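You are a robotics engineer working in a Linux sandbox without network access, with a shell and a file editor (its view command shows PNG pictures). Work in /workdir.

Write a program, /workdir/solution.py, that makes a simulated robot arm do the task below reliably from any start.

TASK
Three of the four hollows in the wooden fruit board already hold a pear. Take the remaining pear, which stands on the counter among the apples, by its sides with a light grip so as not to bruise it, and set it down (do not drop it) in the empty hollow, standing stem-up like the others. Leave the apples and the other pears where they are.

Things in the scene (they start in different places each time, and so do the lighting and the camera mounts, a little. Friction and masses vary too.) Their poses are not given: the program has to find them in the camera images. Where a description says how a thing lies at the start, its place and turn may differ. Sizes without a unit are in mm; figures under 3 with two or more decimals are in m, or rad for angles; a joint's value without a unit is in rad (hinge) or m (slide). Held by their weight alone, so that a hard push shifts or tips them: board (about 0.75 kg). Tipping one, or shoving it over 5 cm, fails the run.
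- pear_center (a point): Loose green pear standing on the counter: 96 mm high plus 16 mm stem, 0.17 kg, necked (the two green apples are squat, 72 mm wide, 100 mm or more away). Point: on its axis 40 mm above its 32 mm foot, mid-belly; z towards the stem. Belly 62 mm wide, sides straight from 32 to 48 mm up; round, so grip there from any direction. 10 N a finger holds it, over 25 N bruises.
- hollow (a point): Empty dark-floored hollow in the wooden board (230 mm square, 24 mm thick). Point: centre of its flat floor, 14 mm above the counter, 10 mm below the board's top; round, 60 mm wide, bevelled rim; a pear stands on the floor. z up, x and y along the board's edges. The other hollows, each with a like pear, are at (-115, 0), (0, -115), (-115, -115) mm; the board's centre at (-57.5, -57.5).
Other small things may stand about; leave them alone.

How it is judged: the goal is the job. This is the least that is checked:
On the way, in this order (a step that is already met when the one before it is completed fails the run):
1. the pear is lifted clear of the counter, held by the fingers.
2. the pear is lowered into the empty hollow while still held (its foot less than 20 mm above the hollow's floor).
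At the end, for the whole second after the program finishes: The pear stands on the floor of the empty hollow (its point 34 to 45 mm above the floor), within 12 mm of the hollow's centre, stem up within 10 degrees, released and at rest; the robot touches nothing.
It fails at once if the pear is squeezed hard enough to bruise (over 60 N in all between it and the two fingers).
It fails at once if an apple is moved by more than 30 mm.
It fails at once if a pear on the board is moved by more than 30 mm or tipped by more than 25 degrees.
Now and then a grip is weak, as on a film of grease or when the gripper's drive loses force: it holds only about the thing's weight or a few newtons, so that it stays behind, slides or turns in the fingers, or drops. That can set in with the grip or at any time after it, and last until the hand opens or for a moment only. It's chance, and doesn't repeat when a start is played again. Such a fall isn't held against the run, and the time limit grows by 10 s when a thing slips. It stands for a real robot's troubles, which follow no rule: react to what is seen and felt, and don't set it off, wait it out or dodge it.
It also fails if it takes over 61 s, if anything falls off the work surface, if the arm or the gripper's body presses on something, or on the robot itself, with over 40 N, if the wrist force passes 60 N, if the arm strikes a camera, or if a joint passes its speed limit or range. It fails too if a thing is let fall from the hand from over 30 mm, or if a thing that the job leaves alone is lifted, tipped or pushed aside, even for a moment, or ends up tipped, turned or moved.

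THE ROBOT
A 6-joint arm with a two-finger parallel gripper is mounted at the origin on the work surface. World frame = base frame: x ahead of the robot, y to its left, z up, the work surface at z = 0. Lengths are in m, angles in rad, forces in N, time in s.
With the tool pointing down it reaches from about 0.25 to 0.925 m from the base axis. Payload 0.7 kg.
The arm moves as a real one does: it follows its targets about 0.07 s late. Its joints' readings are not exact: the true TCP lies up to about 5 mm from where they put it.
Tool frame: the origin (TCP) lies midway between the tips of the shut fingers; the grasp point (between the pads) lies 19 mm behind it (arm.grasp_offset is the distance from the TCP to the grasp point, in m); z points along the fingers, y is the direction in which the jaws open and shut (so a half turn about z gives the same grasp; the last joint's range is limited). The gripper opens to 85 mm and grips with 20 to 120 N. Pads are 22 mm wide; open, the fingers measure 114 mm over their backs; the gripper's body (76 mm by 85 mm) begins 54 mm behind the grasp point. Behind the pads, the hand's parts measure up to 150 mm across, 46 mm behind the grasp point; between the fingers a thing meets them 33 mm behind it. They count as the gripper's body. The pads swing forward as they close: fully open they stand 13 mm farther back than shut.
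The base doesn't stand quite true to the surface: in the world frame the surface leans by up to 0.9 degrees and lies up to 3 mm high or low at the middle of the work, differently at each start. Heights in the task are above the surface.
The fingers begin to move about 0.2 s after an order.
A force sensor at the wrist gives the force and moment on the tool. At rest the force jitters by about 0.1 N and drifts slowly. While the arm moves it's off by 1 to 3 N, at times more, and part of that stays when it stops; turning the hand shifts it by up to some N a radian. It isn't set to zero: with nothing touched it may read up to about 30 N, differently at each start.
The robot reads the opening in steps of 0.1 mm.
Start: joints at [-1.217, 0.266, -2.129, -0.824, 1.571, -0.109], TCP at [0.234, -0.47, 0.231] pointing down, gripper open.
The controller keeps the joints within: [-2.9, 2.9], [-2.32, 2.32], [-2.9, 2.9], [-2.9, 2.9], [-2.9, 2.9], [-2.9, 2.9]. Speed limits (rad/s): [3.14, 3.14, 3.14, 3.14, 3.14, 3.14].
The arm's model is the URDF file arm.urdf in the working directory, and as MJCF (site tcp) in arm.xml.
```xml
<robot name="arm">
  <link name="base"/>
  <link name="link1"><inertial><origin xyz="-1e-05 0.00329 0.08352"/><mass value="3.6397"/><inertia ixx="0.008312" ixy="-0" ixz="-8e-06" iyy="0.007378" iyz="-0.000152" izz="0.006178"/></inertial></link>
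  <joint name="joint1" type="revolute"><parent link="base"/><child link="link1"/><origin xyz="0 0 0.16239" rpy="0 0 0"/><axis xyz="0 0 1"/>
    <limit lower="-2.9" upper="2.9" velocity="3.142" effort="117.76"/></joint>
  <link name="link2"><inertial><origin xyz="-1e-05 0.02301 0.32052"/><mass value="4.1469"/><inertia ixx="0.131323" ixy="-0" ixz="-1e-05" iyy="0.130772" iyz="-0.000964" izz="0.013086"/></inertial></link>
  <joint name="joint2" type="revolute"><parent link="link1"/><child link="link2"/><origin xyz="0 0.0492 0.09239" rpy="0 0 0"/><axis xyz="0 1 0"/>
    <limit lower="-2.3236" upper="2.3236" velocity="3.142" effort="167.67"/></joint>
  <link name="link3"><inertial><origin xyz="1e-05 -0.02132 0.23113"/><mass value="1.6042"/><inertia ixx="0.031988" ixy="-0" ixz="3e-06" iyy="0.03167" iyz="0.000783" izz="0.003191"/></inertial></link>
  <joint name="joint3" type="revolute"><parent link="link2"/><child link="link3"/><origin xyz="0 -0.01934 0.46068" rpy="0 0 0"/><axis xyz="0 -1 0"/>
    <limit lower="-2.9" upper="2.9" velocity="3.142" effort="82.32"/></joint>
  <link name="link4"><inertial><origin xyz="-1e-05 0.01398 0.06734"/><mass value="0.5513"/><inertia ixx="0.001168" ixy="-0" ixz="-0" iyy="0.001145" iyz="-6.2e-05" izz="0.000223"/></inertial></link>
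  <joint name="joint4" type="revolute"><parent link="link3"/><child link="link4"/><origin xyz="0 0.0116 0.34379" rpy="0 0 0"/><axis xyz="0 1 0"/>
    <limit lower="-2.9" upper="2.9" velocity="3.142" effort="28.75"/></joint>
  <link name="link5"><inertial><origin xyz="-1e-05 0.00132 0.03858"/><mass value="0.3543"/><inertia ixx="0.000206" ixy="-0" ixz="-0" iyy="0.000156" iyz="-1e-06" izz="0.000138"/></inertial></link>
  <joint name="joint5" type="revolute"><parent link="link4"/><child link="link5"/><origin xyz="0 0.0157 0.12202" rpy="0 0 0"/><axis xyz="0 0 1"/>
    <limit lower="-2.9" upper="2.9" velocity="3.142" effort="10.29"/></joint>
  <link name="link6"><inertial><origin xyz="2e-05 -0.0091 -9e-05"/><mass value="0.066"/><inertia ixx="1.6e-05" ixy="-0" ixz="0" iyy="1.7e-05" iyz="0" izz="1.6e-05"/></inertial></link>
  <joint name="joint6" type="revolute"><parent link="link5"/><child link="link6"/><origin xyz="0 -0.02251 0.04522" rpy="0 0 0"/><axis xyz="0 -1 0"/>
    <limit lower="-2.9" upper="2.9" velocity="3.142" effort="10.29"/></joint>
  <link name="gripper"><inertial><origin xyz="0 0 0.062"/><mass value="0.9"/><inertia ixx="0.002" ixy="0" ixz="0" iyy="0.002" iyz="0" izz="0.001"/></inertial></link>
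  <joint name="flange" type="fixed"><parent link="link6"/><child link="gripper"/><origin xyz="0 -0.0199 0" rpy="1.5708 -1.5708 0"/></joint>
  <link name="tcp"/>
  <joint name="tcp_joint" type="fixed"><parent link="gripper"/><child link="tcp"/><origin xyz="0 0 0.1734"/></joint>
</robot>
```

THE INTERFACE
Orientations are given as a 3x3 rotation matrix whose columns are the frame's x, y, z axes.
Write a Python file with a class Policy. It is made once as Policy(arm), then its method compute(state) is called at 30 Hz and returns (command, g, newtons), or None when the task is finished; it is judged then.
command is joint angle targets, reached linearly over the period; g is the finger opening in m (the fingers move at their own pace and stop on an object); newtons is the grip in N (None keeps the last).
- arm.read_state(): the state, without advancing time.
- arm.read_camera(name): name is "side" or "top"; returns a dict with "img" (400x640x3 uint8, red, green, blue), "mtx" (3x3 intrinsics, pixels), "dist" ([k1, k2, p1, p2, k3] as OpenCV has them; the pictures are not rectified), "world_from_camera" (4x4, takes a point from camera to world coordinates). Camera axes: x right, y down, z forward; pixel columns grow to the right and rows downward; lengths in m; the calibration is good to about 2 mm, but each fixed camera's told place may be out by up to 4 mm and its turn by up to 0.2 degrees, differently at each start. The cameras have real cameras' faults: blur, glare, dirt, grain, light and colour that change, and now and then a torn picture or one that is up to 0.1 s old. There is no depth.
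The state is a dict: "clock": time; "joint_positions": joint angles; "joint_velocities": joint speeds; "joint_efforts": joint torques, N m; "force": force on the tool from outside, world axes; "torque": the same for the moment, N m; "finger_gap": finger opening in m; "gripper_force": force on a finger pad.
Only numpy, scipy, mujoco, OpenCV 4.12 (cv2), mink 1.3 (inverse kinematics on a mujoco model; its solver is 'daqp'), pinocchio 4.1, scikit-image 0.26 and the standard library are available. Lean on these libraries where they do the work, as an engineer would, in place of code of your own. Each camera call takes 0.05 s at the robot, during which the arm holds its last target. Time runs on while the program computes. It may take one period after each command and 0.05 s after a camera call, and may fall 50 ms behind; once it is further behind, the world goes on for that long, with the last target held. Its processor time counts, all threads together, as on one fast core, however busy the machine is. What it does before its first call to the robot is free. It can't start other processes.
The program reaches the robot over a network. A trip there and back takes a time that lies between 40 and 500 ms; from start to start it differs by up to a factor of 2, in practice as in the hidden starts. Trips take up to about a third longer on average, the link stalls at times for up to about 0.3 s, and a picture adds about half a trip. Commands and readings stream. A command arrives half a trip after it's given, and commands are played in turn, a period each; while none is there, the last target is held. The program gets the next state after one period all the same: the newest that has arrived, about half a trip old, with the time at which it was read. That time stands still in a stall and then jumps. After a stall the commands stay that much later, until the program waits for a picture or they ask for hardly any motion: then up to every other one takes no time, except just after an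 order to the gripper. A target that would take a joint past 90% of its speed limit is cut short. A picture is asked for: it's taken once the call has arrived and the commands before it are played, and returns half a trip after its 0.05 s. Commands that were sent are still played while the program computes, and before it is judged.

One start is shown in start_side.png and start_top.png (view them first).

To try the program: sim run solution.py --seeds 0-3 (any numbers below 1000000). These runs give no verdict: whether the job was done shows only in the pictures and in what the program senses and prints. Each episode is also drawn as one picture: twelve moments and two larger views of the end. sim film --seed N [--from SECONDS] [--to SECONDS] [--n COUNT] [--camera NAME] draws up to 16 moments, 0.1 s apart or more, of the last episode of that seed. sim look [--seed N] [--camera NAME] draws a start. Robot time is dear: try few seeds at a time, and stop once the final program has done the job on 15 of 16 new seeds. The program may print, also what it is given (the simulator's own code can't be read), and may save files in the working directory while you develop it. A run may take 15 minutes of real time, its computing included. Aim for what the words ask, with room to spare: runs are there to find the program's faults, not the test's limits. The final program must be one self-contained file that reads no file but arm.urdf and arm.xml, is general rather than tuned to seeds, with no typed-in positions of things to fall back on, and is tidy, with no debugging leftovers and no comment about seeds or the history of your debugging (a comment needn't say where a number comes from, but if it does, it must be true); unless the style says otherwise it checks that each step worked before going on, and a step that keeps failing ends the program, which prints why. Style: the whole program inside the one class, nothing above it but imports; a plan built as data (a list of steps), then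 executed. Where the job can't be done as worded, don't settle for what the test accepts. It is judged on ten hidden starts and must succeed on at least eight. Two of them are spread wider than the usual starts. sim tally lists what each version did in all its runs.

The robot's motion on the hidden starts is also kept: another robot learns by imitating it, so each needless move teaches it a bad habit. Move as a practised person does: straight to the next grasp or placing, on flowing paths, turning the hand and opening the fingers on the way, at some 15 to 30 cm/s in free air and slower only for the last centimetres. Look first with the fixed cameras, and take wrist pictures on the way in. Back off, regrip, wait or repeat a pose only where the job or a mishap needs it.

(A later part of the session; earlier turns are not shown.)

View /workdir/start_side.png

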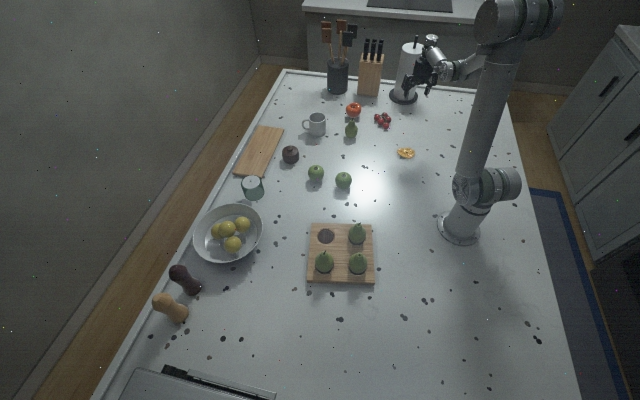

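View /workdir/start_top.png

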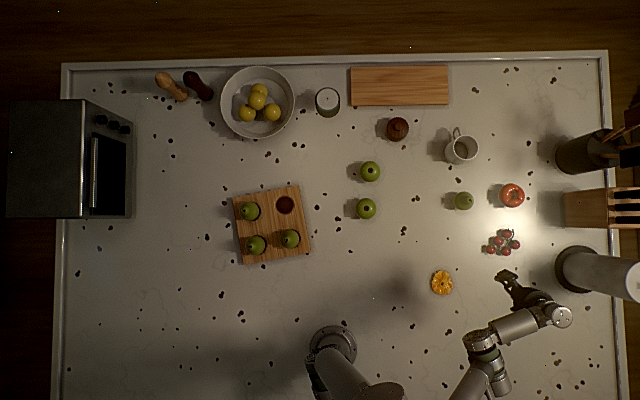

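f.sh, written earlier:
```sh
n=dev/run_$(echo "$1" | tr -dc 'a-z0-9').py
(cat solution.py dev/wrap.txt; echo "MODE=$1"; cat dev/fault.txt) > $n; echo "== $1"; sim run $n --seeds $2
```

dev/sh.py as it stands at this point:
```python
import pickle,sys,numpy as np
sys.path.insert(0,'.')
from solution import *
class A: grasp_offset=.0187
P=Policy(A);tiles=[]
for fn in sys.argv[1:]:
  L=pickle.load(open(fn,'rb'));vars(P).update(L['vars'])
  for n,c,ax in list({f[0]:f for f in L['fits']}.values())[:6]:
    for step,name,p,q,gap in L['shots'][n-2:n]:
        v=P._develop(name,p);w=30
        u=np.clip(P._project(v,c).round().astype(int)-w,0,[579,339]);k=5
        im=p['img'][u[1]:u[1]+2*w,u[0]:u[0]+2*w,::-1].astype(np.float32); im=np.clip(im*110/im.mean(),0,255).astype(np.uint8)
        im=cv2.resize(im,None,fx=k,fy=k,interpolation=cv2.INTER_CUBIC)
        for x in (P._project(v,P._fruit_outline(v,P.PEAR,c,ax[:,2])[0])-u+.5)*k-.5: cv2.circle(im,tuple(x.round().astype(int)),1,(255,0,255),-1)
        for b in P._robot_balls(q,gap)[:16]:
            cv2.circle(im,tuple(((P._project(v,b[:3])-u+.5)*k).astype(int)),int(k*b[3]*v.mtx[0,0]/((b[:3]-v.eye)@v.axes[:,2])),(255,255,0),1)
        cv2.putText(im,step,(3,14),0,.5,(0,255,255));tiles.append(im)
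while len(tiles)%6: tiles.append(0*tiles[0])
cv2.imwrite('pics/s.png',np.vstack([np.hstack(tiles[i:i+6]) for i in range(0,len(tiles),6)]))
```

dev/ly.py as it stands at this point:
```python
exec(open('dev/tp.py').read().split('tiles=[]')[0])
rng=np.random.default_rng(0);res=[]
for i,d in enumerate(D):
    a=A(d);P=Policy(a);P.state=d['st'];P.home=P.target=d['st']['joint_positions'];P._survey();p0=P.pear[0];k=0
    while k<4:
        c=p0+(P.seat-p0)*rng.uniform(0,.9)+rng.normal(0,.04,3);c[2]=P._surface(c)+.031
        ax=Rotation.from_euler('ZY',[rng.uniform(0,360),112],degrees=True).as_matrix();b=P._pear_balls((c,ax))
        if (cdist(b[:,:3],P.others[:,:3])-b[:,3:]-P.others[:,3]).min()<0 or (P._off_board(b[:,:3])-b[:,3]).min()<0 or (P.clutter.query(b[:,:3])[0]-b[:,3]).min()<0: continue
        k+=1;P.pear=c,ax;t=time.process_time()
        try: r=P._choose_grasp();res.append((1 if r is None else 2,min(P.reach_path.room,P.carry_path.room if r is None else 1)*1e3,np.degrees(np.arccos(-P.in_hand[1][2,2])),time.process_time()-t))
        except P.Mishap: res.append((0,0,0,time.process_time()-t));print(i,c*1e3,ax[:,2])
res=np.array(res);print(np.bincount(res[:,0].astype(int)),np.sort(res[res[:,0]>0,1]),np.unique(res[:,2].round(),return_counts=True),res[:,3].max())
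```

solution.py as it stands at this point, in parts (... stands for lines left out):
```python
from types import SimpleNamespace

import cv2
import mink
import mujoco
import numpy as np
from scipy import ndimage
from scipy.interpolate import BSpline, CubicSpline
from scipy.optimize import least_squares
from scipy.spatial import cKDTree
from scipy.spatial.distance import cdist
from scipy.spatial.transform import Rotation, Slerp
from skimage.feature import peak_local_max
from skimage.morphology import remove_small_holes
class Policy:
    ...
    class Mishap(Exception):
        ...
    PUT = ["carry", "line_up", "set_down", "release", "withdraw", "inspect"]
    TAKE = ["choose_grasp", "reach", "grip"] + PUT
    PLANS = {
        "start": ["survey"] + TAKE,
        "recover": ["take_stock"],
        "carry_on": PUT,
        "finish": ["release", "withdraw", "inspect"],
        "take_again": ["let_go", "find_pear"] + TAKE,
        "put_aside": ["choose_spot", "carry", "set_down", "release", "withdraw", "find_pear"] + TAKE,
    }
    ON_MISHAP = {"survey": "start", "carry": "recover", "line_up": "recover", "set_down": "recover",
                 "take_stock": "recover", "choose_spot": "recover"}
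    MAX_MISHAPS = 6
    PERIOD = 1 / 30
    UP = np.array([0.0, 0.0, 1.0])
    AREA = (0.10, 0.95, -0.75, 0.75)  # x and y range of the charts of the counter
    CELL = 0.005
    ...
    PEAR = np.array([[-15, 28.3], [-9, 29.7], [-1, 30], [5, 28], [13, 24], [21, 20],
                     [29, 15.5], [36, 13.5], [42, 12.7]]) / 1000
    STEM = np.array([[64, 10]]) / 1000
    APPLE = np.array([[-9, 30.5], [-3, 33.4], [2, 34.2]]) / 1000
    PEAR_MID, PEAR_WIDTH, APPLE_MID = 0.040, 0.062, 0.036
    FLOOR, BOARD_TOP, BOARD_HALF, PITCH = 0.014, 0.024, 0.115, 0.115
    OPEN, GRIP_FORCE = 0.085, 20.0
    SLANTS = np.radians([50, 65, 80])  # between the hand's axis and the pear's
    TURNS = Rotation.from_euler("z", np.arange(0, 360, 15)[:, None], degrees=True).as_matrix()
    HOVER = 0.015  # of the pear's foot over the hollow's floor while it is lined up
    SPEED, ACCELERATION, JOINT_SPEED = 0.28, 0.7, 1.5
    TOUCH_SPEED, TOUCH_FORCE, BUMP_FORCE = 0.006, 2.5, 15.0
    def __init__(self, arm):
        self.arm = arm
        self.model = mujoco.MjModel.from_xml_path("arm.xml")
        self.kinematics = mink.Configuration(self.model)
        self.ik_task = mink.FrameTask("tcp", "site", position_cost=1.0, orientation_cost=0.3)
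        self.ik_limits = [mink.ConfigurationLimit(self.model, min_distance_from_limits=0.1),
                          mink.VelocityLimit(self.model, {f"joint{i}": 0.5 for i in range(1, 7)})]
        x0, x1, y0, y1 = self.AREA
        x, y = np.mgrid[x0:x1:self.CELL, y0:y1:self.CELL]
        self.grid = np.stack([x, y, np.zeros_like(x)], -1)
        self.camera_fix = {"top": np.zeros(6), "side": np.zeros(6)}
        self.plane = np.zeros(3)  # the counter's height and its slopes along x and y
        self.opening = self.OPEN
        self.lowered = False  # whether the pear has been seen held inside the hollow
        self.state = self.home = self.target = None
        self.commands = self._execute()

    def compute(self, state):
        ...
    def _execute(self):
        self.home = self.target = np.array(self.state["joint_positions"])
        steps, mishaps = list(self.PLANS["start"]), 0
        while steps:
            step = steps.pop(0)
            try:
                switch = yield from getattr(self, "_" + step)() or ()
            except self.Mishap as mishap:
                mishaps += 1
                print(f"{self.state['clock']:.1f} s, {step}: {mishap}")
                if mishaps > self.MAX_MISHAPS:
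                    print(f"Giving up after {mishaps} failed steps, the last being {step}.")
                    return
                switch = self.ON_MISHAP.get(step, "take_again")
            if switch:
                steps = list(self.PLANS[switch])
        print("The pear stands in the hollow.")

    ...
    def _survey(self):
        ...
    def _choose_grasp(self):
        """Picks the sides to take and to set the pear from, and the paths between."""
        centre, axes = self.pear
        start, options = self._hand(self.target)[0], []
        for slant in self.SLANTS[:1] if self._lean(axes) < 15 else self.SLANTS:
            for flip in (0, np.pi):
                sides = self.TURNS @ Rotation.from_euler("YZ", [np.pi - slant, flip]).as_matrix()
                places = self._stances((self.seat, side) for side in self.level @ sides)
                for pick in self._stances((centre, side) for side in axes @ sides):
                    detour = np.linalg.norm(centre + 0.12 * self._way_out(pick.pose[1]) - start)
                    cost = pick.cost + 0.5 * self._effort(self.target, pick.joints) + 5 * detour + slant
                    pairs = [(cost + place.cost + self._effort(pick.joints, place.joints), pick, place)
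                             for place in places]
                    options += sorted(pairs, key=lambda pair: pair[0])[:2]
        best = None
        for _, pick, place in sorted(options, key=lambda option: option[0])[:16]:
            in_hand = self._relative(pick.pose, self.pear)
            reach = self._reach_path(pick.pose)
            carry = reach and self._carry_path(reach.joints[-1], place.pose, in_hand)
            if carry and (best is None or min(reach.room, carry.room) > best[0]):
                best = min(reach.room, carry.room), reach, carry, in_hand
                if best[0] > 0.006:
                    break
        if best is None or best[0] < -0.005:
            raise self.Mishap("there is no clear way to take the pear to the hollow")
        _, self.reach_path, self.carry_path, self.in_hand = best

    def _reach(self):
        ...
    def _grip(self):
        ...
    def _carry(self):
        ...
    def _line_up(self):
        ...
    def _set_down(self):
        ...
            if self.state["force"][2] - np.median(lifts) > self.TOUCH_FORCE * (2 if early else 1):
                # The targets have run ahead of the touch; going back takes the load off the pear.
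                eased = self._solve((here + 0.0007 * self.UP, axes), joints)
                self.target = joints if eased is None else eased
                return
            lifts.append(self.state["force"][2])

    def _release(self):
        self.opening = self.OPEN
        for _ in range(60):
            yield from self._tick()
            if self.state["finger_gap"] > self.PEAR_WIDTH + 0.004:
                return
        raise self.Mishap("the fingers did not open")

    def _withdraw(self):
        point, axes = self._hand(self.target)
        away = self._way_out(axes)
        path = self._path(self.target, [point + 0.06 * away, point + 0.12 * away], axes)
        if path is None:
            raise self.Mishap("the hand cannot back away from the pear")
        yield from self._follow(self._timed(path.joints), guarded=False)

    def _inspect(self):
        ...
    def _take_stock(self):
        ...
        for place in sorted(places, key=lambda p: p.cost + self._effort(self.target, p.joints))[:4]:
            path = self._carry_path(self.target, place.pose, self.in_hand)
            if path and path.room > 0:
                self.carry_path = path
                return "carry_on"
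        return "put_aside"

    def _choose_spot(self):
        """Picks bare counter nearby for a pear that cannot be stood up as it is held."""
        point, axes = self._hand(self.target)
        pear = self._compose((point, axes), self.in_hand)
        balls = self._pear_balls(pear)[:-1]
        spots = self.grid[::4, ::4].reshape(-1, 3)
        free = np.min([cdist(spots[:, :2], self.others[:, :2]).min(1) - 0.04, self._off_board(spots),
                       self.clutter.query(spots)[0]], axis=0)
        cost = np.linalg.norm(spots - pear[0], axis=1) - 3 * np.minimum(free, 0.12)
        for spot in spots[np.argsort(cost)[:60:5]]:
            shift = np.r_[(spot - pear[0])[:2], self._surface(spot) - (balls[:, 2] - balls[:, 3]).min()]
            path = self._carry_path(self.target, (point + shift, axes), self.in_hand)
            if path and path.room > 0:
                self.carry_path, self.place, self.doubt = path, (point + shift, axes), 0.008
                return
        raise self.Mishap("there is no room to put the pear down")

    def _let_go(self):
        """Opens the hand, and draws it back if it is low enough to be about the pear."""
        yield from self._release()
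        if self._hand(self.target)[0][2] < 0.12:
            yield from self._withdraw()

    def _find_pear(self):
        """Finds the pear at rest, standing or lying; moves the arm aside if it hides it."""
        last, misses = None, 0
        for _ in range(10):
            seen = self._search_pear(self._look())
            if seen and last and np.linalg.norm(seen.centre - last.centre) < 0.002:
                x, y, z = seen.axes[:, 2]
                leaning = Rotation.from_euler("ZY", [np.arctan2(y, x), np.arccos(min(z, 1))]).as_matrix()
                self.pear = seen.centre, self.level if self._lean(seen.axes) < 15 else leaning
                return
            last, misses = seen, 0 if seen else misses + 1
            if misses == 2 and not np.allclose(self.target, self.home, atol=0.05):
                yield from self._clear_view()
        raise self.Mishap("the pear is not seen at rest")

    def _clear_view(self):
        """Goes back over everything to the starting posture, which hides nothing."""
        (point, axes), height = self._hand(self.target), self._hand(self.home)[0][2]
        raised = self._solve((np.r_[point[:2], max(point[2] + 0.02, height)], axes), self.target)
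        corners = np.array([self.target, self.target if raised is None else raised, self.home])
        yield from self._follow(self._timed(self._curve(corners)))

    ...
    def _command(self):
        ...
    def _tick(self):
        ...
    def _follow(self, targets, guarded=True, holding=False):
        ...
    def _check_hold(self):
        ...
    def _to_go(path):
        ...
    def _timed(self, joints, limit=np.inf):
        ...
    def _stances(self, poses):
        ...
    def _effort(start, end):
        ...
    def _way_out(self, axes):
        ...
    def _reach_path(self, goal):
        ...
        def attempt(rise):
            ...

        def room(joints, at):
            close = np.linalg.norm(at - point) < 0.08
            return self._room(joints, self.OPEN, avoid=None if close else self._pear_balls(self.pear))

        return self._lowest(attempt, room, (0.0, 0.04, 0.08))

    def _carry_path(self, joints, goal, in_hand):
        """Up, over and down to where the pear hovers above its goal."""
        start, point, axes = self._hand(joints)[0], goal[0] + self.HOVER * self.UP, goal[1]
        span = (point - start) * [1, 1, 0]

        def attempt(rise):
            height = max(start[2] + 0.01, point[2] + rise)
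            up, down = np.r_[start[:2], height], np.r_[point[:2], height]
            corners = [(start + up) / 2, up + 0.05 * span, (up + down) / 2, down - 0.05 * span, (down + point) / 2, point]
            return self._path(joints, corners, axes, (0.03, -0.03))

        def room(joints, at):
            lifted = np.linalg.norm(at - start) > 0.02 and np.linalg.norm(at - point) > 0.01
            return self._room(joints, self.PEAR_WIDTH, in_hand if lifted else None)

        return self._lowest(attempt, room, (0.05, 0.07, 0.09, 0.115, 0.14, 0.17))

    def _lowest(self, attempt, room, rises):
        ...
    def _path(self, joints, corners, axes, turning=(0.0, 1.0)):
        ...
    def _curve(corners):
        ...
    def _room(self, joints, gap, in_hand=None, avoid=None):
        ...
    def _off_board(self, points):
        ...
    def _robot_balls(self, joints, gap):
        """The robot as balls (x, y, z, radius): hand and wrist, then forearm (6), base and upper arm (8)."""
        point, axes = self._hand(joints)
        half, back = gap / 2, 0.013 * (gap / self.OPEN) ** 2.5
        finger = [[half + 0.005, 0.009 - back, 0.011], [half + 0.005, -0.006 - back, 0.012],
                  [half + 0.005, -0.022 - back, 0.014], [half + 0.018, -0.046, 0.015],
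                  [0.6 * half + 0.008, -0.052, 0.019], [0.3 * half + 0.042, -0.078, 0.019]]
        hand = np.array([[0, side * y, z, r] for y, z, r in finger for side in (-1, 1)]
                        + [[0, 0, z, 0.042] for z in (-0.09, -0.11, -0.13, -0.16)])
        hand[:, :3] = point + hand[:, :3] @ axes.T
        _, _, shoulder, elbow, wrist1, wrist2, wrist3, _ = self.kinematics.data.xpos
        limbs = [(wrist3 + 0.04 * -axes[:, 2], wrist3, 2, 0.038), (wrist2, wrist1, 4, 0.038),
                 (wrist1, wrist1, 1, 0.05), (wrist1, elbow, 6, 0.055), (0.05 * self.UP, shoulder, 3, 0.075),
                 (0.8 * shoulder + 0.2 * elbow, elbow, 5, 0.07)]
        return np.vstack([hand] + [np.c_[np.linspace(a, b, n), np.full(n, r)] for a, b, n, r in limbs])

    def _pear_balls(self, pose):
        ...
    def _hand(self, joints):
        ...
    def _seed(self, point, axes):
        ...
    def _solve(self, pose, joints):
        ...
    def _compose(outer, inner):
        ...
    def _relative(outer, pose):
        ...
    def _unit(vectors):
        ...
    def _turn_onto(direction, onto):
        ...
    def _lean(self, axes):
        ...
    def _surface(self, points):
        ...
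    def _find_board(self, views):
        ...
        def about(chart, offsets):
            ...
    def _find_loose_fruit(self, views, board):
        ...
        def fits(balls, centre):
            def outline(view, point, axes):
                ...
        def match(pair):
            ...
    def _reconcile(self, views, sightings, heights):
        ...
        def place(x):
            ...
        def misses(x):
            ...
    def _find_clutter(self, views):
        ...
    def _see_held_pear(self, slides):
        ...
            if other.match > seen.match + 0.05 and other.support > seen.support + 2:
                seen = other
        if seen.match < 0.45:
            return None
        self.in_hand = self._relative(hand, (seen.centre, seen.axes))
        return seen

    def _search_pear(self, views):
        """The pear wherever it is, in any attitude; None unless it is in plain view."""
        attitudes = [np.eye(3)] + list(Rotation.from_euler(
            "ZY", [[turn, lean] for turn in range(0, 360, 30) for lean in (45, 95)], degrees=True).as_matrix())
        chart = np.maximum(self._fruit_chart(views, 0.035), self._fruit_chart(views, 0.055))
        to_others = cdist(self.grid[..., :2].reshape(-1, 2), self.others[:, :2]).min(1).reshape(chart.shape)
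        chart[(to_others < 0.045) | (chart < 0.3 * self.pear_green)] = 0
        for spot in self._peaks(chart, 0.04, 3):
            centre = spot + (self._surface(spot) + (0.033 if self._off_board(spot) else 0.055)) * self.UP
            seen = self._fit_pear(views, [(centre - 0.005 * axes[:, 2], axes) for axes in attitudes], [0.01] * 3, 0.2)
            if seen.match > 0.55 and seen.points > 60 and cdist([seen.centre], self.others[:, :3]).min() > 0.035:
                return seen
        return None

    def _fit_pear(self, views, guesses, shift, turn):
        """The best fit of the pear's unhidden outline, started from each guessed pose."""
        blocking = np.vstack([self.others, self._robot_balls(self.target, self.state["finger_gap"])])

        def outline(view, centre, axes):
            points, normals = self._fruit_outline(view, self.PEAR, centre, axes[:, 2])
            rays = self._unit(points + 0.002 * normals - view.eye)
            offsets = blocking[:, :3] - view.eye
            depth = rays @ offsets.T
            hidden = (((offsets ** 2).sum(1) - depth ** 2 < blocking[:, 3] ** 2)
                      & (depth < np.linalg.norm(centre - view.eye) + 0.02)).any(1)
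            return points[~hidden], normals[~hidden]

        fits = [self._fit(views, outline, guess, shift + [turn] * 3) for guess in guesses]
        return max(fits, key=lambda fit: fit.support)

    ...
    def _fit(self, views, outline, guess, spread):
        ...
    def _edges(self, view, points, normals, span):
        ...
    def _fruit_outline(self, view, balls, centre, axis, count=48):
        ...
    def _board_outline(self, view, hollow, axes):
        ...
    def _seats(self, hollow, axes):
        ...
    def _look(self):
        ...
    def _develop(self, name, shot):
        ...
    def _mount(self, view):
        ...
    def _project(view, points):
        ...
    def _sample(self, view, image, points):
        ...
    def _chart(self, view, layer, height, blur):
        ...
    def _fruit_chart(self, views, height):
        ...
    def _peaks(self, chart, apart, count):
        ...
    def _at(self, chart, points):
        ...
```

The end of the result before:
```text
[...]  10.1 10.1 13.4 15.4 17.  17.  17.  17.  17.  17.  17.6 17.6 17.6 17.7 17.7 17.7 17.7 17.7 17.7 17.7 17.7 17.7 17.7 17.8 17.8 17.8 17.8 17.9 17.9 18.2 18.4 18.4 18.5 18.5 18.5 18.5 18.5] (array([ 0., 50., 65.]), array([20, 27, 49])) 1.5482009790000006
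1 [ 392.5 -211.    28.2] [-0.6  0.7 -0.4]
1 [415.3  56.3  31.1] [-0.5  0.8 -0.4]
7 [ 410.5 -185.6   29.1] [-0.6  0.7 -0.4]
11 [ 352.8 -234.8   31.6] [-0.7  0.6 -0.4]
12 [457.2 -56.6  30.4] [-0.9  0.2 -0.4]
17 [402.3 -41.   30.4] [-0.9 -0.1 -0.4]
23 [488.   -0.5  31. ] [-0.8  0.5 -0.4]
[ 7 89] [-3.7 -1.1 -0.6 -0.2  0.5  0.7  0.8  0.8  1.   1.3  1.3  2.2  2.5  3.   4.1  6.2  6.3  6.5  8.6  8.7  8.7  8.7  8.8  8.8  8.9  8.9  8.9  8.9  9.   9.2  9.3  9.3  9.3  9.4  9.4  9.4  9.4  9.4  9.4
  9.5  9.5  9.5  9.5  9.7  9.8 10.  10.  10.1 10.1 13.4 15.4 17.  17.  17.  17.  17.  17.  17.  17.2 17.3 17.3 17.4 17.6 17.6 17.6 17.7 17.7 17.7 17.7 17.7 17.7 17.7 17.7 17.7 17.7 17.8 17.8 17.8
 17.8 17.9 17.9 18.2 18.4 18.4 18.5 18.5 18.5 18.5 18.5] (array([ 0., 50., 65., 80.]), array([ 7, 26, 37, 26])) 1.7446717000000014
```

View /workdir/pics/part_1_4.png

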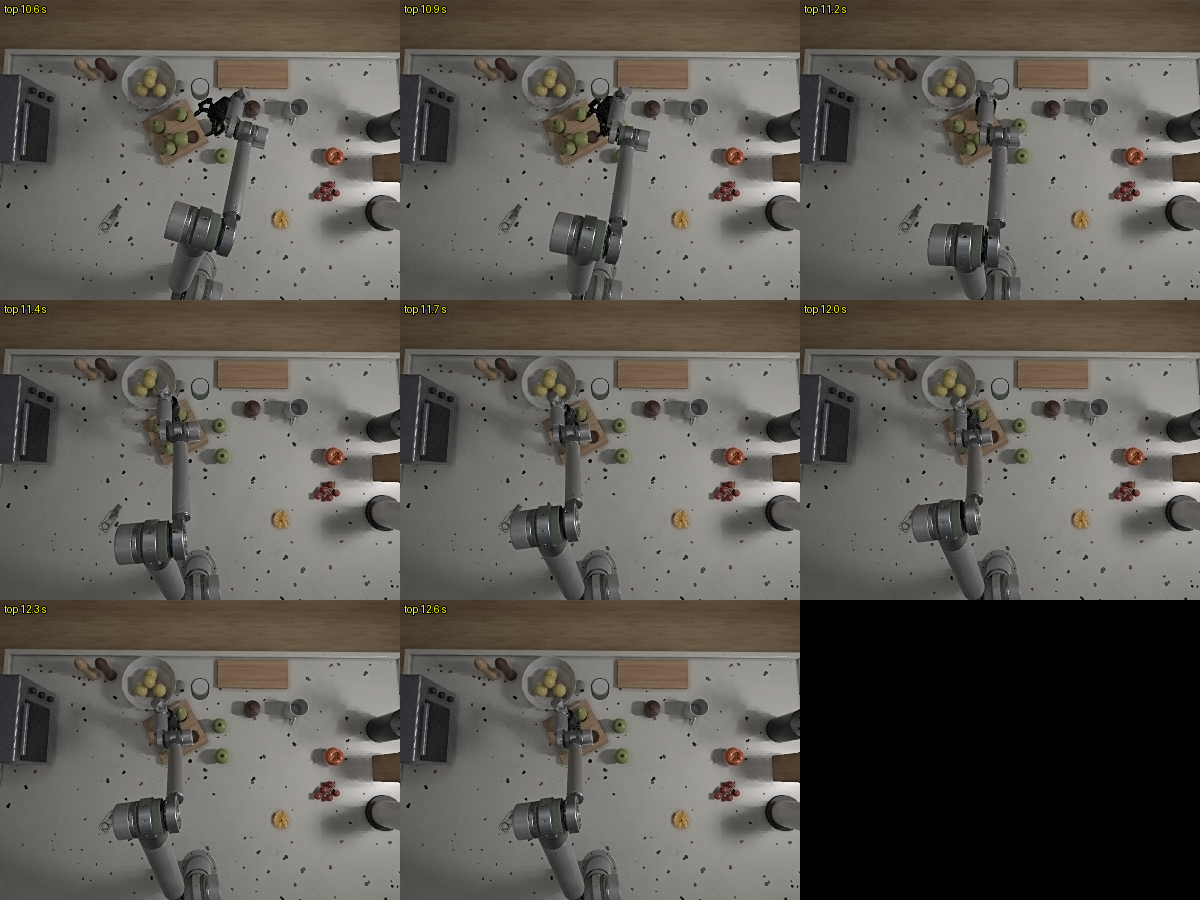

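```bash
cd /workdir; python - <<'E'
exec(open('dev/ed.py').read())
between("    PLANS = {","    ON_MISHAP",'''    SHIFT = ["choose_spot", "carry", "set_down", "release", "withdraw", "find_pear"]
    PLANS = {
        "start": ["survey"] + TAKE,
        "recover": ["take_stock"],
        "carry_on": PUT,
        "finish": ["release", "withdraw", "inspect"],
        "take_again": ["let_go", "find_pear"] + TAKE,
        "put_aside": SHIFT + TAKE,
        "turn_round": ["choose_top_grasp", "reach", "grip"] + SHIFT + TAKE,
    }
''')
rep("        self.state = self.home = self.target = None","        self.turned_round = False\n        self.state = self.home = self.target = None")
rep('''        if best is None or best[0] < -0.005:
''','''        if self._lean(axes) > 60 and (best is None or (best[0] < 0.004 and not self.turned_round)):
            return_to = "turn_round"
        if best is None or best[0] < -0.005:
''')
rep('''            return_to = "turn_round"''','''            return "turn_round"''')
rep('''                switch = yield from getattr(self, "_" + step)() or ()
''','''                switch = getattr(self, "_" + step)()
                if isinstance(switch, GeneratorType):
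                    switch = yield from switch
''')
rep("from types import SimpleNamespace","from types import GeneratorType, SimpleNamespace")
between("    def _release","    def _withdraw",'''    def _release(self):
        # An order to shut may still be under way, so the gap counts only after the fingers' delay.
        delay = 0 if self.opening == self.OPEN else 9
        self.opening = self.OPEN
        for tick in range(60):
            yield from self._tick()
            if tick >= delay and self.state["finger_gap"] > self.PEAR_WIDTH + 0.004:
                return
        raise self.Mishap("the fingers did not open")

''')
between("    def _choose_spot","    def _let_go",'''    def _choose_top_grasp(self):
        """A grasp from straight above, for a lying pear that cannot be stood up at one go."""
        centre, axes = self.pear
        jaws = [np.c_[np.cross(y, -self.UP), y, -self.UP] for y in (axes[:, 1], -axes[:, 1])]
        # Joint 6 is kept near its middle, to have room for the turn that follows.
        for pick in sorted(self._stances((centre, side) for side in jaws), key=lambda p: abs(p.joints[5])):
            path = self._reach_path(pick.pose)
            if path:
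                self.reach_path, self.in_hand, self.turned_round = path, self._relative(pick.pose, self.pear), True
                return
        raise self.Mishap("the pear lies where the fingers have no room")

    def _choose_spot(self):
        """Picks bare counter to lay the pear on, stem away from the base, where it is easy to take."""
        point, axes = self._hand(self.target)
        centre, pear_axes = self._compose((point, axes), self.in_hand)
        balls = self._pear_balls((centre, pear_axes))[:-1]
        spots = self.grid[::4, ::4].reshape(-1, 3)
        spots = spots[np.linalg.norm(spots, axis=1) > 0.38]
        free = np.min([cdist(spots[:, :2], self.others[:, :2]).min(1) - 0.04, self._off_board(spots),
                       self.clutter.query(spots)[0]], axis=0)
        cost = np.linalg.norm(spots - centre, axis=1) - 3 * np.minimum(free, 0.12)
        for spot in spots[np.argsort(cost)[:30:5]]:
            rest = np.r_[spot[:2], self._surface(spot) + centre[2] - (balls[:, 2] - balls[:, 3]).min()]
            outward = self.TURNS @ pear_axes[:, 2] @ self._unit(spot)
            for turn in self.TURNS[np.argsort(-outward - 0.3 * self.TURNS[:, 0, 0])[:12:2]]:
                place = rest + turn @ (point - centre), turn @ axes
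                path = self._carry_path(self.target, place, self.in_hand)
                if path and path.room > -0.005:
                    self.carry_path, self.place, self.doubt = path, place, 0.006
                    return
        raise self.Mishap("there is no room to put the pear down")

''')
between("        last, misses = None, 0","    def _clear_view",'''        last = None
        for _ in range(8):
            views = self._look()
            seen = self._see_left_standing(views) or self._search_pear(views)
            if seen and last and np.linalg.norm(seen.centre - last.centre) < 0.003:
                x, y, z = seen.axes[:, 2]
                leaning = Rotation.from_euler("ZY", [np.arctan2(y, x), np.arccos(min(z, 1))]).as_matrix()
                self.pear = seen.centre, self.level if self._lean(seen.axes) < 15 else leaning
                return
            if seen is None and not np.allclose(self.target, self.home, atol=0.05):
                yield from self._clear_view()
            last = seen
        raise self.Mishap("the pear is not seen at rest")

''')
rep('''    def _search_pear(self, views):''','''    def _see_left_standing(self, views):
        """The pear, if it still stands where it was; for that one camera is enough."""
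        if self._lean(self.pear[1]) > 15:
            return None
        seen = self._fit_pear(views, [self.pear], [0.01, 0.01, 0.0005], 0.1)
        green = max(self._sample(view, view.green, self._pear_balls(self.pear)[None, :3, :3]).mean() for view in views)
        stands = seen.match > 0.7 and seen.points >= 40 and self._lean(seen.axes) < 8
        return seen if stands and green > 0.3 * self.pear_green else None

    def _search_pear(self, views):''')
between("        for spot in self._peaks(chart, 0.04, 3)","    def _fit_pear",'''        robot = self._robot_balls(self.target, self.OPEN)
        for spot in self._peaks(chart, 0.04, 2):
            centre = spot + (self._surface(spot) + (0.033 if self._off_board(spot) else 0.055)) * self.UP
            seen = self._fit_pear(views, [(centre - 0.005 * axes[:, 2], axes) for axes in attitudes], [0.01] * 3, 0.2)
            if seen.match > 0.55 and seen.points > 55 and cdist([seen.centre], self.others[:, :3]).min() > 0.045:
                along = self._pear_balls((seen.centre, seen.axes))[:, :3]
                hidden = [self._hidden(view, along, robot + [0, 0, 0, margin]).any()
                          for view, margin in zip(views, (0.04, 0.01))]
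                return seen if np.allclose(self.target, self.home, atol=0.05) or not any(hidden) else None
        return None

    def _hidden(self, view, points, balls):
        """Which points the camera cannot see for the balls."""
        rays, offsets = self._unit(points - view.eye), balls[:, :3] - view.eye
        depth = rays @ offsets.T
        in_line = (offsets ** 2).sum(1) - depth ** 2 < balls[:, 3] ** 2
        return (in_line & (depth < np.linalg.norm(points - view.eye, axis=1, keepdims=True) + 0.02)).any(1)

''')
between("            rays = self._unit(points + 0.002","            return points[~hidden]","            hidden = self._hidden(view, points + 0.002 * normals, blocking)\n")
between("        limbs = [","        return np.vstack([hand]",'''        across = self.kinematics.data.xaxis[3]
        limbs = [(wrist3 - 0.04 * axes[:, 2], wrist3, 2, 0.038),
                 (wrist2, wrist1 + 0.015 * across, 4, 0.038),
                 (wrist1 + 0.015 * across, wrist1 - 0.045 * across, 3, 0.044),
                 (wrist1 - 0.033 * across, elbow - 0.02 * across, 6, 0.05),
                 (0.05 * self.UP, shoulder, 3, 0.075),
                 (0.8 * shoulder + 0.2 * elbow + 0.03 * across, elbow + 0.04 * across, 5, 0.07)]
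''')
save()
E
cat > dev/ov.py <<'E'
import pickle,sys,numpy as np
sys.path.insert(0,'.')
from solution import *
class A: grasp_offset=.0187
P=Policy(A);L=pickle.load(open(sys.argv[1],'rb'));vars(P).update(L['vars']);T=[]
for step,name,p,q,gap in L['shots'][2:4]+L['shots'][6:8]:
    v=P._develop(name,p);im=p['img'][...,::-1].astype(np.float32);im=cv2.resize(np.clip(im*110/im.mean(),0,255).astype(np.uint8),None,fx=2,fy=2)
    for b in P._robot_balls(q,gap): cv2.circle(im,tuple((P._project(v,b[:3])*2).astype(int)),int(2*b[3]*v.mtx[0,0]/((b[:3]-v.eye)@v.axes[:,2])),(255,255,0),1)
    T.append(im[:,350:1150])
cv2.imwrite('pics/s.png',np.vstack([np.hstack(T[:2]),np.hstack(T[2:])]))
E
export OMP_NUM_THREADS=1; python dev/ov.py logs/*17801.pkl
sed -i 's/try: r=P._choose_grasp();res/try: r=P._choose_grasp(); r and (P._choose_top_grasp(),setattr(P,"target",P.reach_path.joints[-1]),P._choose_spot(),setattr(P,"target",P.home),setattr(P,"turned_round",False));res/; s/except P.Mishap: res/except P.Mishap as e: P.target=P.home;print(e);res/' dev/ly.py; python dev/ly.py
```

View /workdir/pics/s.png

```text
the pear lies where the fingers have no room
5 [ 584.  -124.    30.6] [-0.2 -0.9 -0.4]
there is no room to put the pear down
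8 [475.2 119.4  30.9] [-0.7 -0.6 -0.4]
the pear lies where the fingers have no room
12 [623.8  -4.7  30.8] [ 0.9  0.1 -0.4]
there is no room to put the pear down
19 [452.7 143.   32. ] [ 0.8  0.5 -0.4]
the pear lies where the fingers have no room
20 [ 577.8 -108.4   31.4] [ 0.6 -0.7 -0.4]
there is no room to put the pear down
20 [589.6 110.6  30.8] [-0.9 -0.2 -0.4]
[ 6 76 14] [-4.8 -3.7 -0.   1.4  4.1  6.2  6.3  6.5  8.6  8.7  8.7  8.7  8.8  8.8  8.9  8.9  8.9  8.9  9.   9.2  9.3  9.3  9.3  9.4  9.4  9.4  9.4  9.4  9.5  9.5  9.5  9.5  9.7  9.8 10.  10.  10.1 10.1 11.8
 13.4 15.4 17.  17.  17.  17.  17.  17.  17.  17.2 17.2 17.3 17.3 17.4 17.4 17.6 17.6 17.6 17.7 17.7 17.7 17.7 17.7 17.7 17.7 17.7 17.7 17.7 17.8 17.8 17.8 17.8 17.9 17.9 18.2 18.4 18.4 18.5 18.5
 18.5 18.5 18.5 23.6 23.6 23.6 23.6 23.7 23.8 23.8 23.9 23.9] (array([  0.,  50.,  65.,  80., 112.]), array([ 6, 25, 33, 18, 14])) 3.9712368389999995
```

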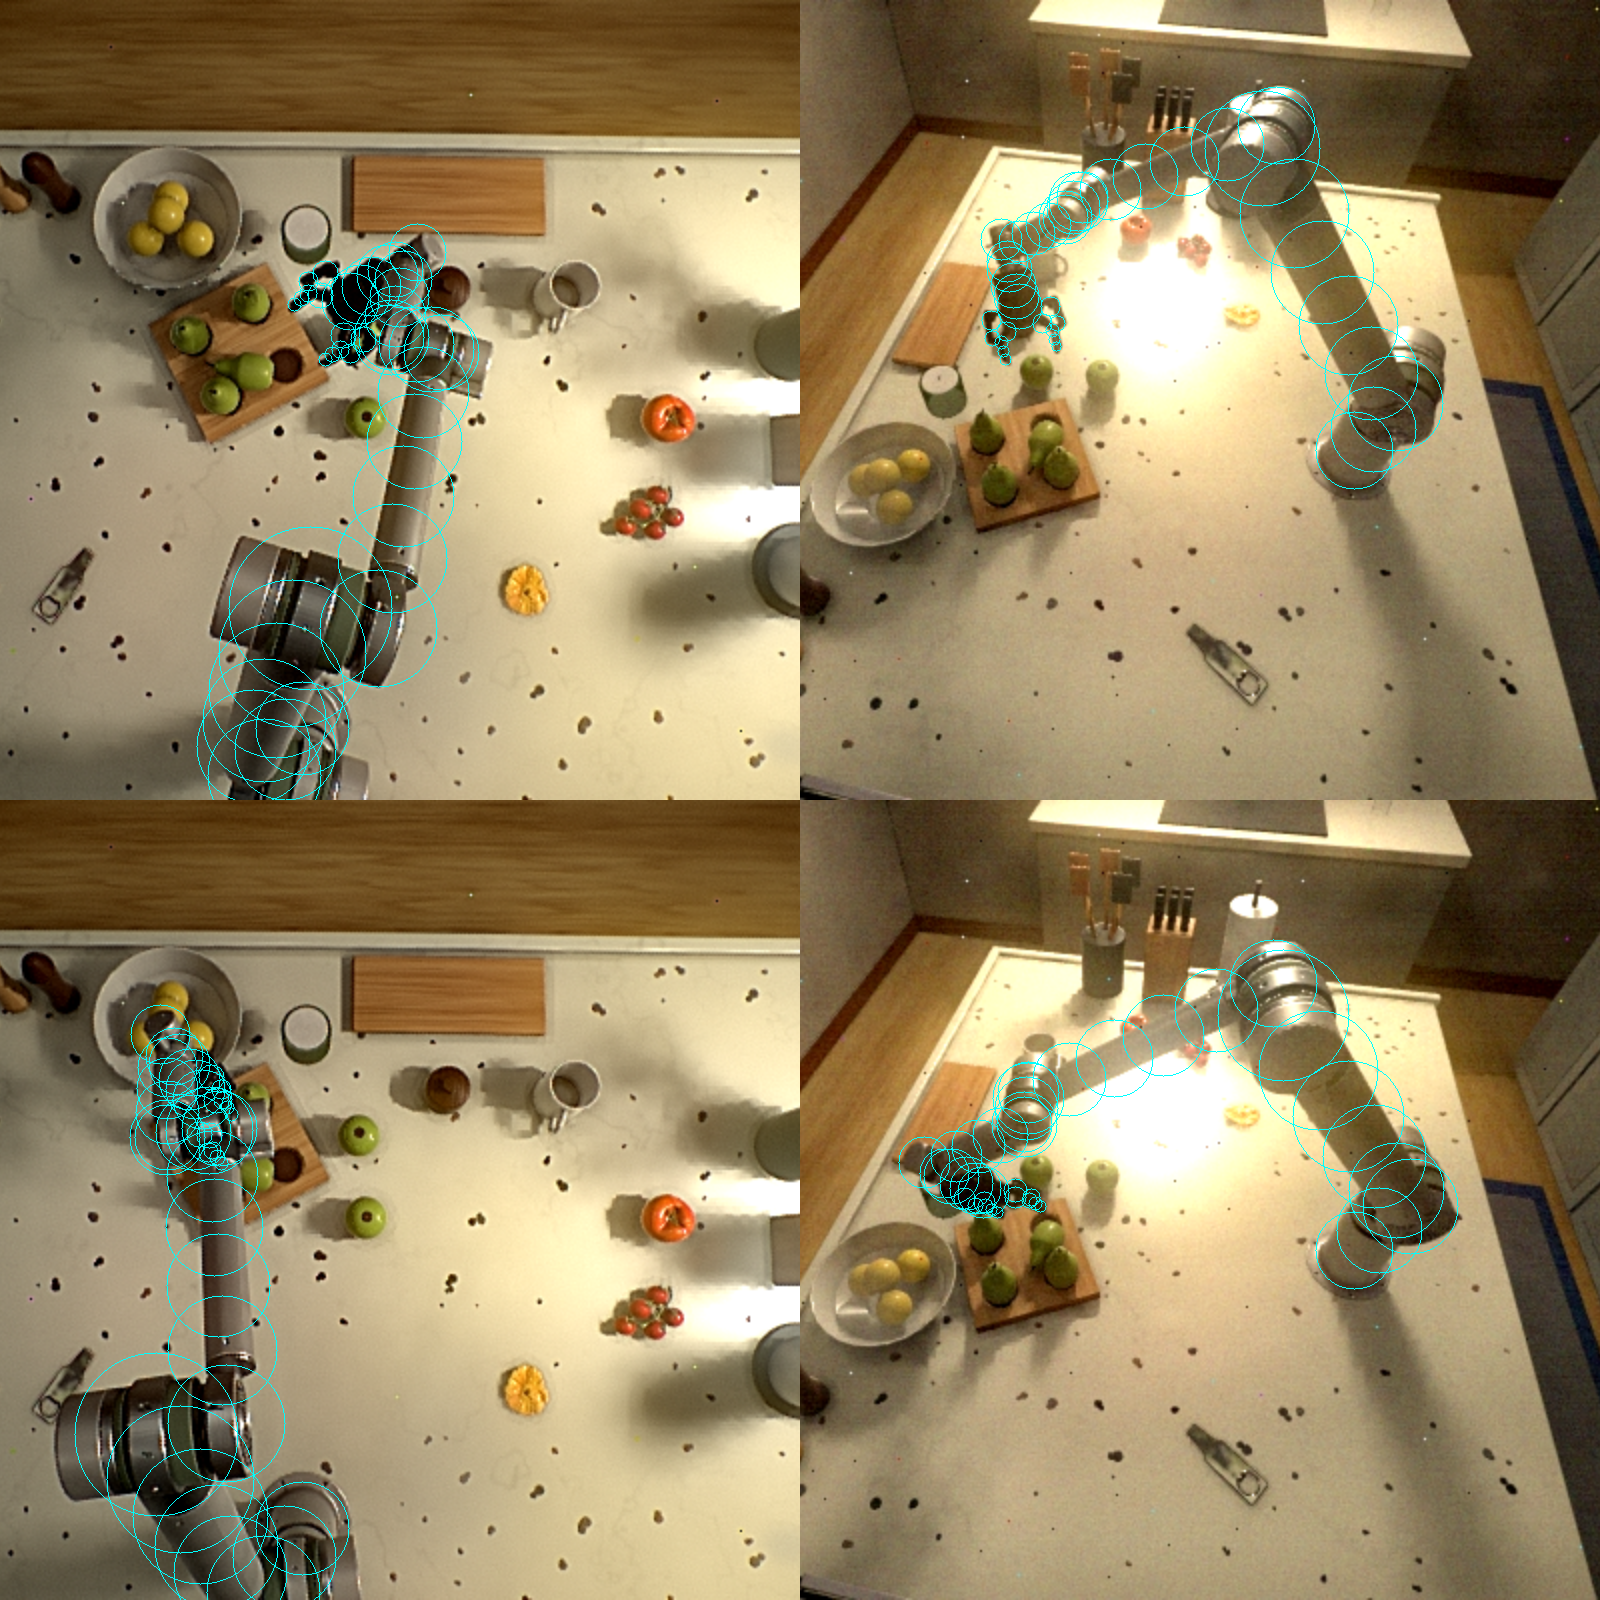

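```bash
cd /workdir; python - <<'E'
exec(open('dev/ed.py').read())
rep("wrist1 - 0.045 * across, 3","wrist1 - 0.06 * across, 3")
rep("elbow - 0.02 * across, 6, 0.05)","elbow - 0.02 * across, 6, 0.045)")
rep('''        centre, axes = self.pear
        jaws''','''        centre, axes = self.pear
        self.turned_round = True
        jaws''')
rep("self.reach_path, self.in_hand, self.turned_round = path, self._relative(pick.pose, self.pear), True","self.reach_path, self.in_hand = path, self._relative(pick.pose, self.pear)")
rep("if self._lean(axes) > 60 and (best is None or (best[0] < 0.004 and not self.turned_round)):","if self._lean(axes) > 60 and (best is None or best[0] < (-0.005 if self.turned_round else 0.004)):")
rep("spots[np.argsort(cost)[:30:5]]","spots[self._spread_out(spots, cost)]")
rep("spots[self._spread_out(spots, cost)]","spots[np.argsort(cost)[:120:20]]")
rep("[:12:2]]","[:9:3]]")
rep("path = self._carry_path(self.target, place, self.in_hand)\n                if path and path.room > -0.005:","path = self._carry_path(self.target, place, self.in_hand, turn_after=0.08)\n                if path and path.room > -0.005:")
rep("def _carry_path(self, joints, goal, in_hand):","def _carry_path(self, joints, goal, in_hand, turn_after=0.03):")
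rep("axes, (0.03, -0.03))","axes, (turn_after, -0.03))")
save()
E
export OMP_NUM_THREADS=1; python dev/ly.py | cut -c1-150;  rm logs/*; bash dev/f.sh "('drop',35,12)" 7,8,9; bash dev/f.sh "('drop',0,14)" 0;  bash dev/f.sh "('turn',22)" 1;  bash dev/f.sh "('turn',-22)" 2; bash dev/f.sh "('high',0.028)" 0
```

```text
the pear lies where the fingers have no room
5 [ 584.  -124.    30.6] [-0.2 -0.9 -0.4]
there is no room to put the pear down
8 [475.2 119.4  30.9] [-0.7 -0.6 -0.4]
the pear lies where the fingers have no room
12 [623.8  -4.7  30.8] [ 0.9  0.1 -0.4]
there is no room to put the pear down
19 [452.7 143.   32. ] [ 0.8  0.5 -0.4]
the pear lies where the fingers have no room
20 [ 577.8 -108.4   31.4] [ 0.6 -0.7 -0.4]
[ 5 77 14] [-4.8 -3.7 -0.   1.4  2.2  4.1  6.2  6.3  6.5  8.6  8.7  8.7  8.7  8.8  8.8  8.9  8.9  8.9  8.9  9.   9.2  9.3  9.3  9.3  9.4  9.4  9.4  9.
 13.4 14.3 15.4 17.  17.  17.  17.  17.  17.  17.  17.2 17.2 17.3 17.3 17.4 17.4 17.6 17.6 17.6 17.7 17.7 17.7 17.7 17.7 17.7 17.7 17.7 17.7 17.7 17.8
 18.5 18.5 18.5 18.5 23.6 23.6 23.6 23.6 23.7 23.8 23.8 23.9 23.9] (array([  0.,  50.,  65.,  80., 112.]), array([ 5, 24, 34, 19, 14])) 2.365569059999
== ('drop',35,12)
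seed 7: ran (36.46 s, 1.48 s of it while the program computed)
  peaks (forces smoothed over 0.04 s; joint_speed as a share of its limit): {'wrist_N': 14.85, 'joint_speed': 0.47}
  printed:
    5.3 s, carry: the pear slipped in the fingers
      fit find_pear 1 match 0.05 n 96 lean 3 dz 0.5 from seat [-112.  -455.4  -18.4]
      fit find_pear 25 match 0.77 n 60 lean 110 dz 2.0 from seat [-113.5 -163.5  -25.2]
      fit find_pear 1 match 0.05 n 96 lean 1 dz 0.5 from seat [-110.3 -452.   -18.3]
      fit find_pear 25 match 0.80 n 96 lean 112 dz 1.2 from seat [-113.2 -163.2  -24.5]
      fit find_pear 1 match 0.04 n 96 lean 1 dz 0.5 from seat [-115.  -451.3  -18.3]
      fit find_pear 25 match 0.79 n 96 lean 113 dz 1.2 from seat [-113.2 -163.1  -24.7]
      fit find_pear 25 match 0.80 n 48 lean 31 dz 1.8 from seat [  14.6 -255.   -18.3]
      fit find_pear 25 match 0.79 n 96 lean 114 dz 0.9 from seat [ -93.4 -131.1  -23.6]
      fit find_pear 25 match 0.79 n 96 lean 113 dz 0.9 from seat [ -93.3 -131.1  -23.7]
      fit line_up 1 match 0.89 n 53 lean 2 dz 1.1 from seat [ 1.1 -1.  14.8]
      fit inspect 1 match 0.84 n 96 lean 1 dz 0.8 from seat [ 0.5 -0.   0.4]
    The pear stands in the hollow.
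    survey 0.0 | choose_grasp 0.5 | reach 0.5 | grip 2.5 | carry 3.0 | take_stock 5.3 | let_go 5.6 | release 5.6 | find_pear 6.5 | choose_grasp 11.2 | choose_top_grasp 11.2 | reach 11.2 | grip 14.3 | choose_spot 14.8 | carry 14.8 | set_down 17.4 | release 18.9 | withdraw 19.4 | find_pear 20.3 | choose_grasp 24.8 | reach 24.8 | grip 28.3 | carry 28.8 | line_up 31.5 | set_down 32.1 | release 33.2 | withdraw 33.6 | inspect 34.5 end 34.5
    /workdir/logs/r1799225449_28240.pkl
seed 8: ran (24.98 s, 1.25 s of it while the program computed)
  peaks (forces smoothed over 0.04 s; joint_speed as a share of its limit): {'wrist_N': 15.32, 'joint_speed': 0.48}
  printed:
    6.5 s, carry: the pear slipped in the fingers
      fit find_pear 1 match 0.12 n 96 lean 2 dz 0.5 from seat [ 170.3 -518.6  -15.9]
      fit find_pear 25 match 0.62 n 71 lean 25 dz 1.6 from seat [  32.4 -282.5  -16.2]
      fit find_pear 1 match 0.10 n 96 lean 2 dz 0.5 from seat [ 170.6 -516.4  -15.9]
      fit find_pear 25 match 0.74 n 96 lean 110 dz 1.1 from seat [  25.5 -278.1  -22.8]
      fit find_pear 1 match 0.09 n 96 lean 4 dz 0.5 from seat [ 171.4 -517.1  -15.9]
      fit find_pear 25 match 0.77 n 96 lean 110 dz 1.0 from seat [  25.5 -278.5  -23.5]
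      fit line_up 1 match 0.65 n 48 lean 5 dz 2.1 from seat [ 3.  -6.4 19. ]
      fit line_up 16 match 0.75 n 50 lean 9 dz 1.4 from seat [ 1.8 -6.2 26.7]
      fit inspect 1 match 0.71 n 93 lean 1 dz 0.8 from seat [-1.   3.6  0.6]
    The pear stands in the hollow.
    survey 0.0 | choose_grasp 0.5 | reach 0.5 | grip 3.5 | carry 4.2 | take_stock 6.5 | let_go 6.9 | release 6.9 | find_pear 7.7 | choose_grasp 13.0 | reach 13.0 | grip 16.5 | carry 17.1 | line_up 20.2 | set_down 20.9 | release 21.8 | withdraw 22.2 | inspect 23.1 end 23.1
    /workdir/logs/r1799225450_28242.pkl
seed 9: ran (38.18 s, 1.48 s of it while the program computed)
  peaks (forces smoothed over 0.04 s; joint_speed as a share of its limit): {'wrist_N': 7.68, 'joint_speed': 0.48}
  printed:
    6.2 s, carry: the pear slipped in the fingers
      fit find_pear 1 match 0.13 n 96 lean 10 dz 0.5 from seat [ 208.9 -470.3  -16.5]
      fit find_pear 25 match 0.75 n 66 lean 112 dz 1.3 from seat [  34.1 -281.9  -23.1]
      fit find_pear 1 match 0.12 n 96 lean 2 dz 0.5 from seat [ 207.1 -464.   -16.5]
      fit find_pear 25 match 0.78 n 96 lean 112 dz 0.9 from seat [  34.9 -282.2  -24.3]
      fit find_pear 1 match 0.10 n 96 lean 1 dz 0.5 from seat [ 204.8 -466.1  -16.5]
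      fit find_pear 25 match 0.79 n 96 lean 113 dz 0.9 from seat [  34.8 -281.7  -22.8]
      fit find_pear 25 match 0.66 n 61 lean 101 dz 2.4 from seat [ 192.1 -281.5  -49.6]
      fit find_pear 25 match 0.83 n 96 lean 111 dz 1.1 from seat [ 185.9 -264.1  -25.3]
      fit find_pear 25 match 0.81 n 96 lean 113 dz 1.1 from seat [ 186.3 -264.4  -26.1]
      fit line_up 1 match 0.81 n 59 lean 2 dz 1.6 from seat [ 6.9 -2.3 16.3]
      fit inspect 1 match 0.78 n 93 lean 2 dz 0.8 from seat [-0.   1.5  0.7]
    The pear stands in the hollow.
    survey 0.0 | choose_grasp 0.4 | reach 0.4 | grip 3.6 | carry 4.0 | take_stock 6.2 | let_go 6.6 | release 6.6 | find_pear 7.4 | choose_grasp 12.2 | choose_top_grasp 12.2 | reach 12.2 | grip 15.4 | choose_spot 15.8 | carry 15.8 | set_down 18.6 | release 20.1 | withdraw 20.4 | find_pear 21.4 | choose_grasp 26.0 | reach 26.0 | grip 29.8 | carry 30.2 | line_up 33.2 | set_down 33.6 | release 34.9 | withdraw 35.3 | inspect 36.2 end 36.2
    /workdir/logs/r1799225450_28244.pkl
seed 7 drawn, picture: /workdir/pics/film_44_7.png
seed 8 drawn, picture: /workdir/pics/film_44_8.png
seed 9 drawn, picture: /workdir/pics/film_44_9.png
3 run
== ('drop',0,14)
seed 0: ran (15.4 s, 0.38 s of it while the program computed)
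  peaks (forces smoothed over 0.04 s; joint_speed as a share of its limit): {'wrist_N': 12.47, 'joint_speed': 0.42}
  printed:
    4.4 s, carry: the pear slipped in the fingers
      fit find_pear 1 match 0.83 n 40 lean 1 dz 0.5 from seat [ -28.3 -252.2  -17.5]
      fit find_pear 1 match 0.84 n 40 lean 1 dz 0.5 from seat [ -28.1 -252.1  -17.5]
      fit line_up 1 match 0.90 n 50 lean 1 dz 1.1 from seat [ 1.9  1.  16. ]
      fit inspect 1 match 0.82 n 96 lean 2 dz 0.7 from seat [ 1.6 -0.9  0.5]
    The pear stands in the hollow.
    survey 0.0 | choose_grasp 0.4 | reach 0.4 | grip 2.8 | carry 3.3 | take_stock 4.4 | let_go 4.7 | release 4.7 | find_pear 5.5 | choose_grasp 6.4 | reach 6.4 | grip 8.0 | carry 8.5 | line_up 10.6 | set_down 11.2 | release 12.3 | withdraw 12.7 | inspect 13.6 end 13.6
    /workdir/logs/r1799225504_32315.pkl
seed 0 drawn, picture: /workdir/pics/film_45_0.png
1 run
== ('turn',22)
seed 1: ran (14.11 s, 0.7 s of it while the program computed)
  peaks (forces smoothed over 0.04 s; joint_speed as a share of its limit): {'wrist_N': 5.76, 'joint_speed': 0.47}
  printed:
      fit line_up 1 match 0.63 n 46 lean 14 dz 2.0 from seat [ 1.7 -0.5 18.3]
      fit line_up 18 match 0.75 n 44 lean 27 dz 1.9 from seat [ 1.3  0.4 13.4]
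    6.8 s, line_up: the pear leans 27 degrees in the fingers
      fit take_stock 1 match 0.78 n 43 lean 26 dz 1.8 from seat [ 0.9  1.1 14.5]
      fit take_stock 51 match 0.78 n 44 lean 25 dz 2.0 from seat [ 1.   1.  15.1]
      fit line_up 1 match 0.75 n 53 lean 3 dz 1.5 from seat [ 0.   0.8 20.2]
      fit line_up 18 match 0.76 n 56 lean 10 dz 1.3 from seat [-0.4  1.  22.3]
      fit inspect 1 match 0.85 n 96 lean 1 dz 0.7 from seat [ 0.9 -2.2  0.1]
    The pear stands in the hollow.
    survey 0.0 | choose_grasp 0.3 | reach 0.3 | grip 3.2 | carry 3.7 | line_up 6.3 | take_stock 6.8 | carry 7.5 | line_up 9.0 | set_down 9.5 | release 11.0 | withdraw 11.3 | inspect 12.4 end 12.4
    /workdir/logs/r1799225527_966.pkl
seed 1 drawn, picture: /workdir/pics/film_46_1.png
1 run
== ('turn',-22)
seed 2: ran (14.26 s, 0.83 s of it while the program computed)
  peaks (forces smoothed over 0.04 s; joint_speed as a share of its limit): {'wrist_N': 7.1, 'joint_speed': 0.47}
  printed:
      fit line_up 1 match 0.68 n 49 lean 14 dz 1.4 from seat [ 7.4 -0.5 14.3]
      fit line_up 18 match 0.78 n 48 lean 21 dz 1.5 from seat [ 8.1 -1.5 13.4]
    7.2 s, line_up: the pear leans 21 degrees in the fingers
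      fit take_stock 1 match 0.86 n 47 lean 21 dz 1.3 from seat [ 7.6 -1.2 13. ]
      fit take_stock 51 match 0.86 n 47 lean 21 dz 1.4 from seat [ 7.6 -1.2 12.8]
      fit line_up 1 match 0.68 n 45 lean 2 dz 1.6 from seat [ 1.3 -0.7 17.8]
      fit line_up 18 match 0.70 n 45 lean 2 dz 1.8 from seat [ 1.3 -0.3 19. ]
      fit inspect 1 match 0.79 n 72 lean 0 dz 0.8 from seat [-0.5 -0.9  0.1]
    The pear stands in the hollow.
    survey 0.0 | choose_grasp 0.3 | reach 0.3 | grip 2.8 | carry 3.2 | line_up 6.8 | take_stock 7.2 | carry 7.9 | line_up 9.4 | set_down 9.9 | release 11.3 | withdraw 11.6 | inspect 12.6 end 12.6
    /workdir/logs/r1799225550_2125.pkl
seed 2 drawn, picture: /workdir/pics/film_47_2.png
1 run
== ('high',0.028)
seed 0: ran (11.57 s, 0.58 s of it while the program computed)
  peaks (forces smoothed over 0.04 s; joint_speed as a share of its limit): {'wrist_N': 12.37, 'joint_speed': 0.42}
  printed:
    4.4 s, carry: the pear slipped in the fingers
      fit take_stock 1 match 0.56 n 62 lean 5 dz 1.7 from seat [ -14.9 -142.1   92.3]
      fit take_stock 51 match 0.91 n 67 lean 1 dz 1.0 from seat [ -14.7 -143.1   74.5]
      fit line_up 1 match 0.84 n 51 lean 1 dz 1.1 from seat [ 0.8 -1.3 18. ]
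      fit inspect 1 match 0.84 n 96 lean 2 dz 0.7 from seat [0.2 0.2 0.2]
    The pear stands in the hollow.
    survey 0.0 | choose_grasp 0.4 | reach 0.4 | grip 2.9 | carry 3.4 | take_stock 4.4 | carry 5.1 | line_up 6.8 | set_down 7.3 | release 8.4 | withdraw 8.8 | inspect 9.8 end 9.8
    /workdir/logs/r1799225572_3180.pkl
seed 0 drawn, picture: /workdir/pics/film_48_0.png
1 run
```

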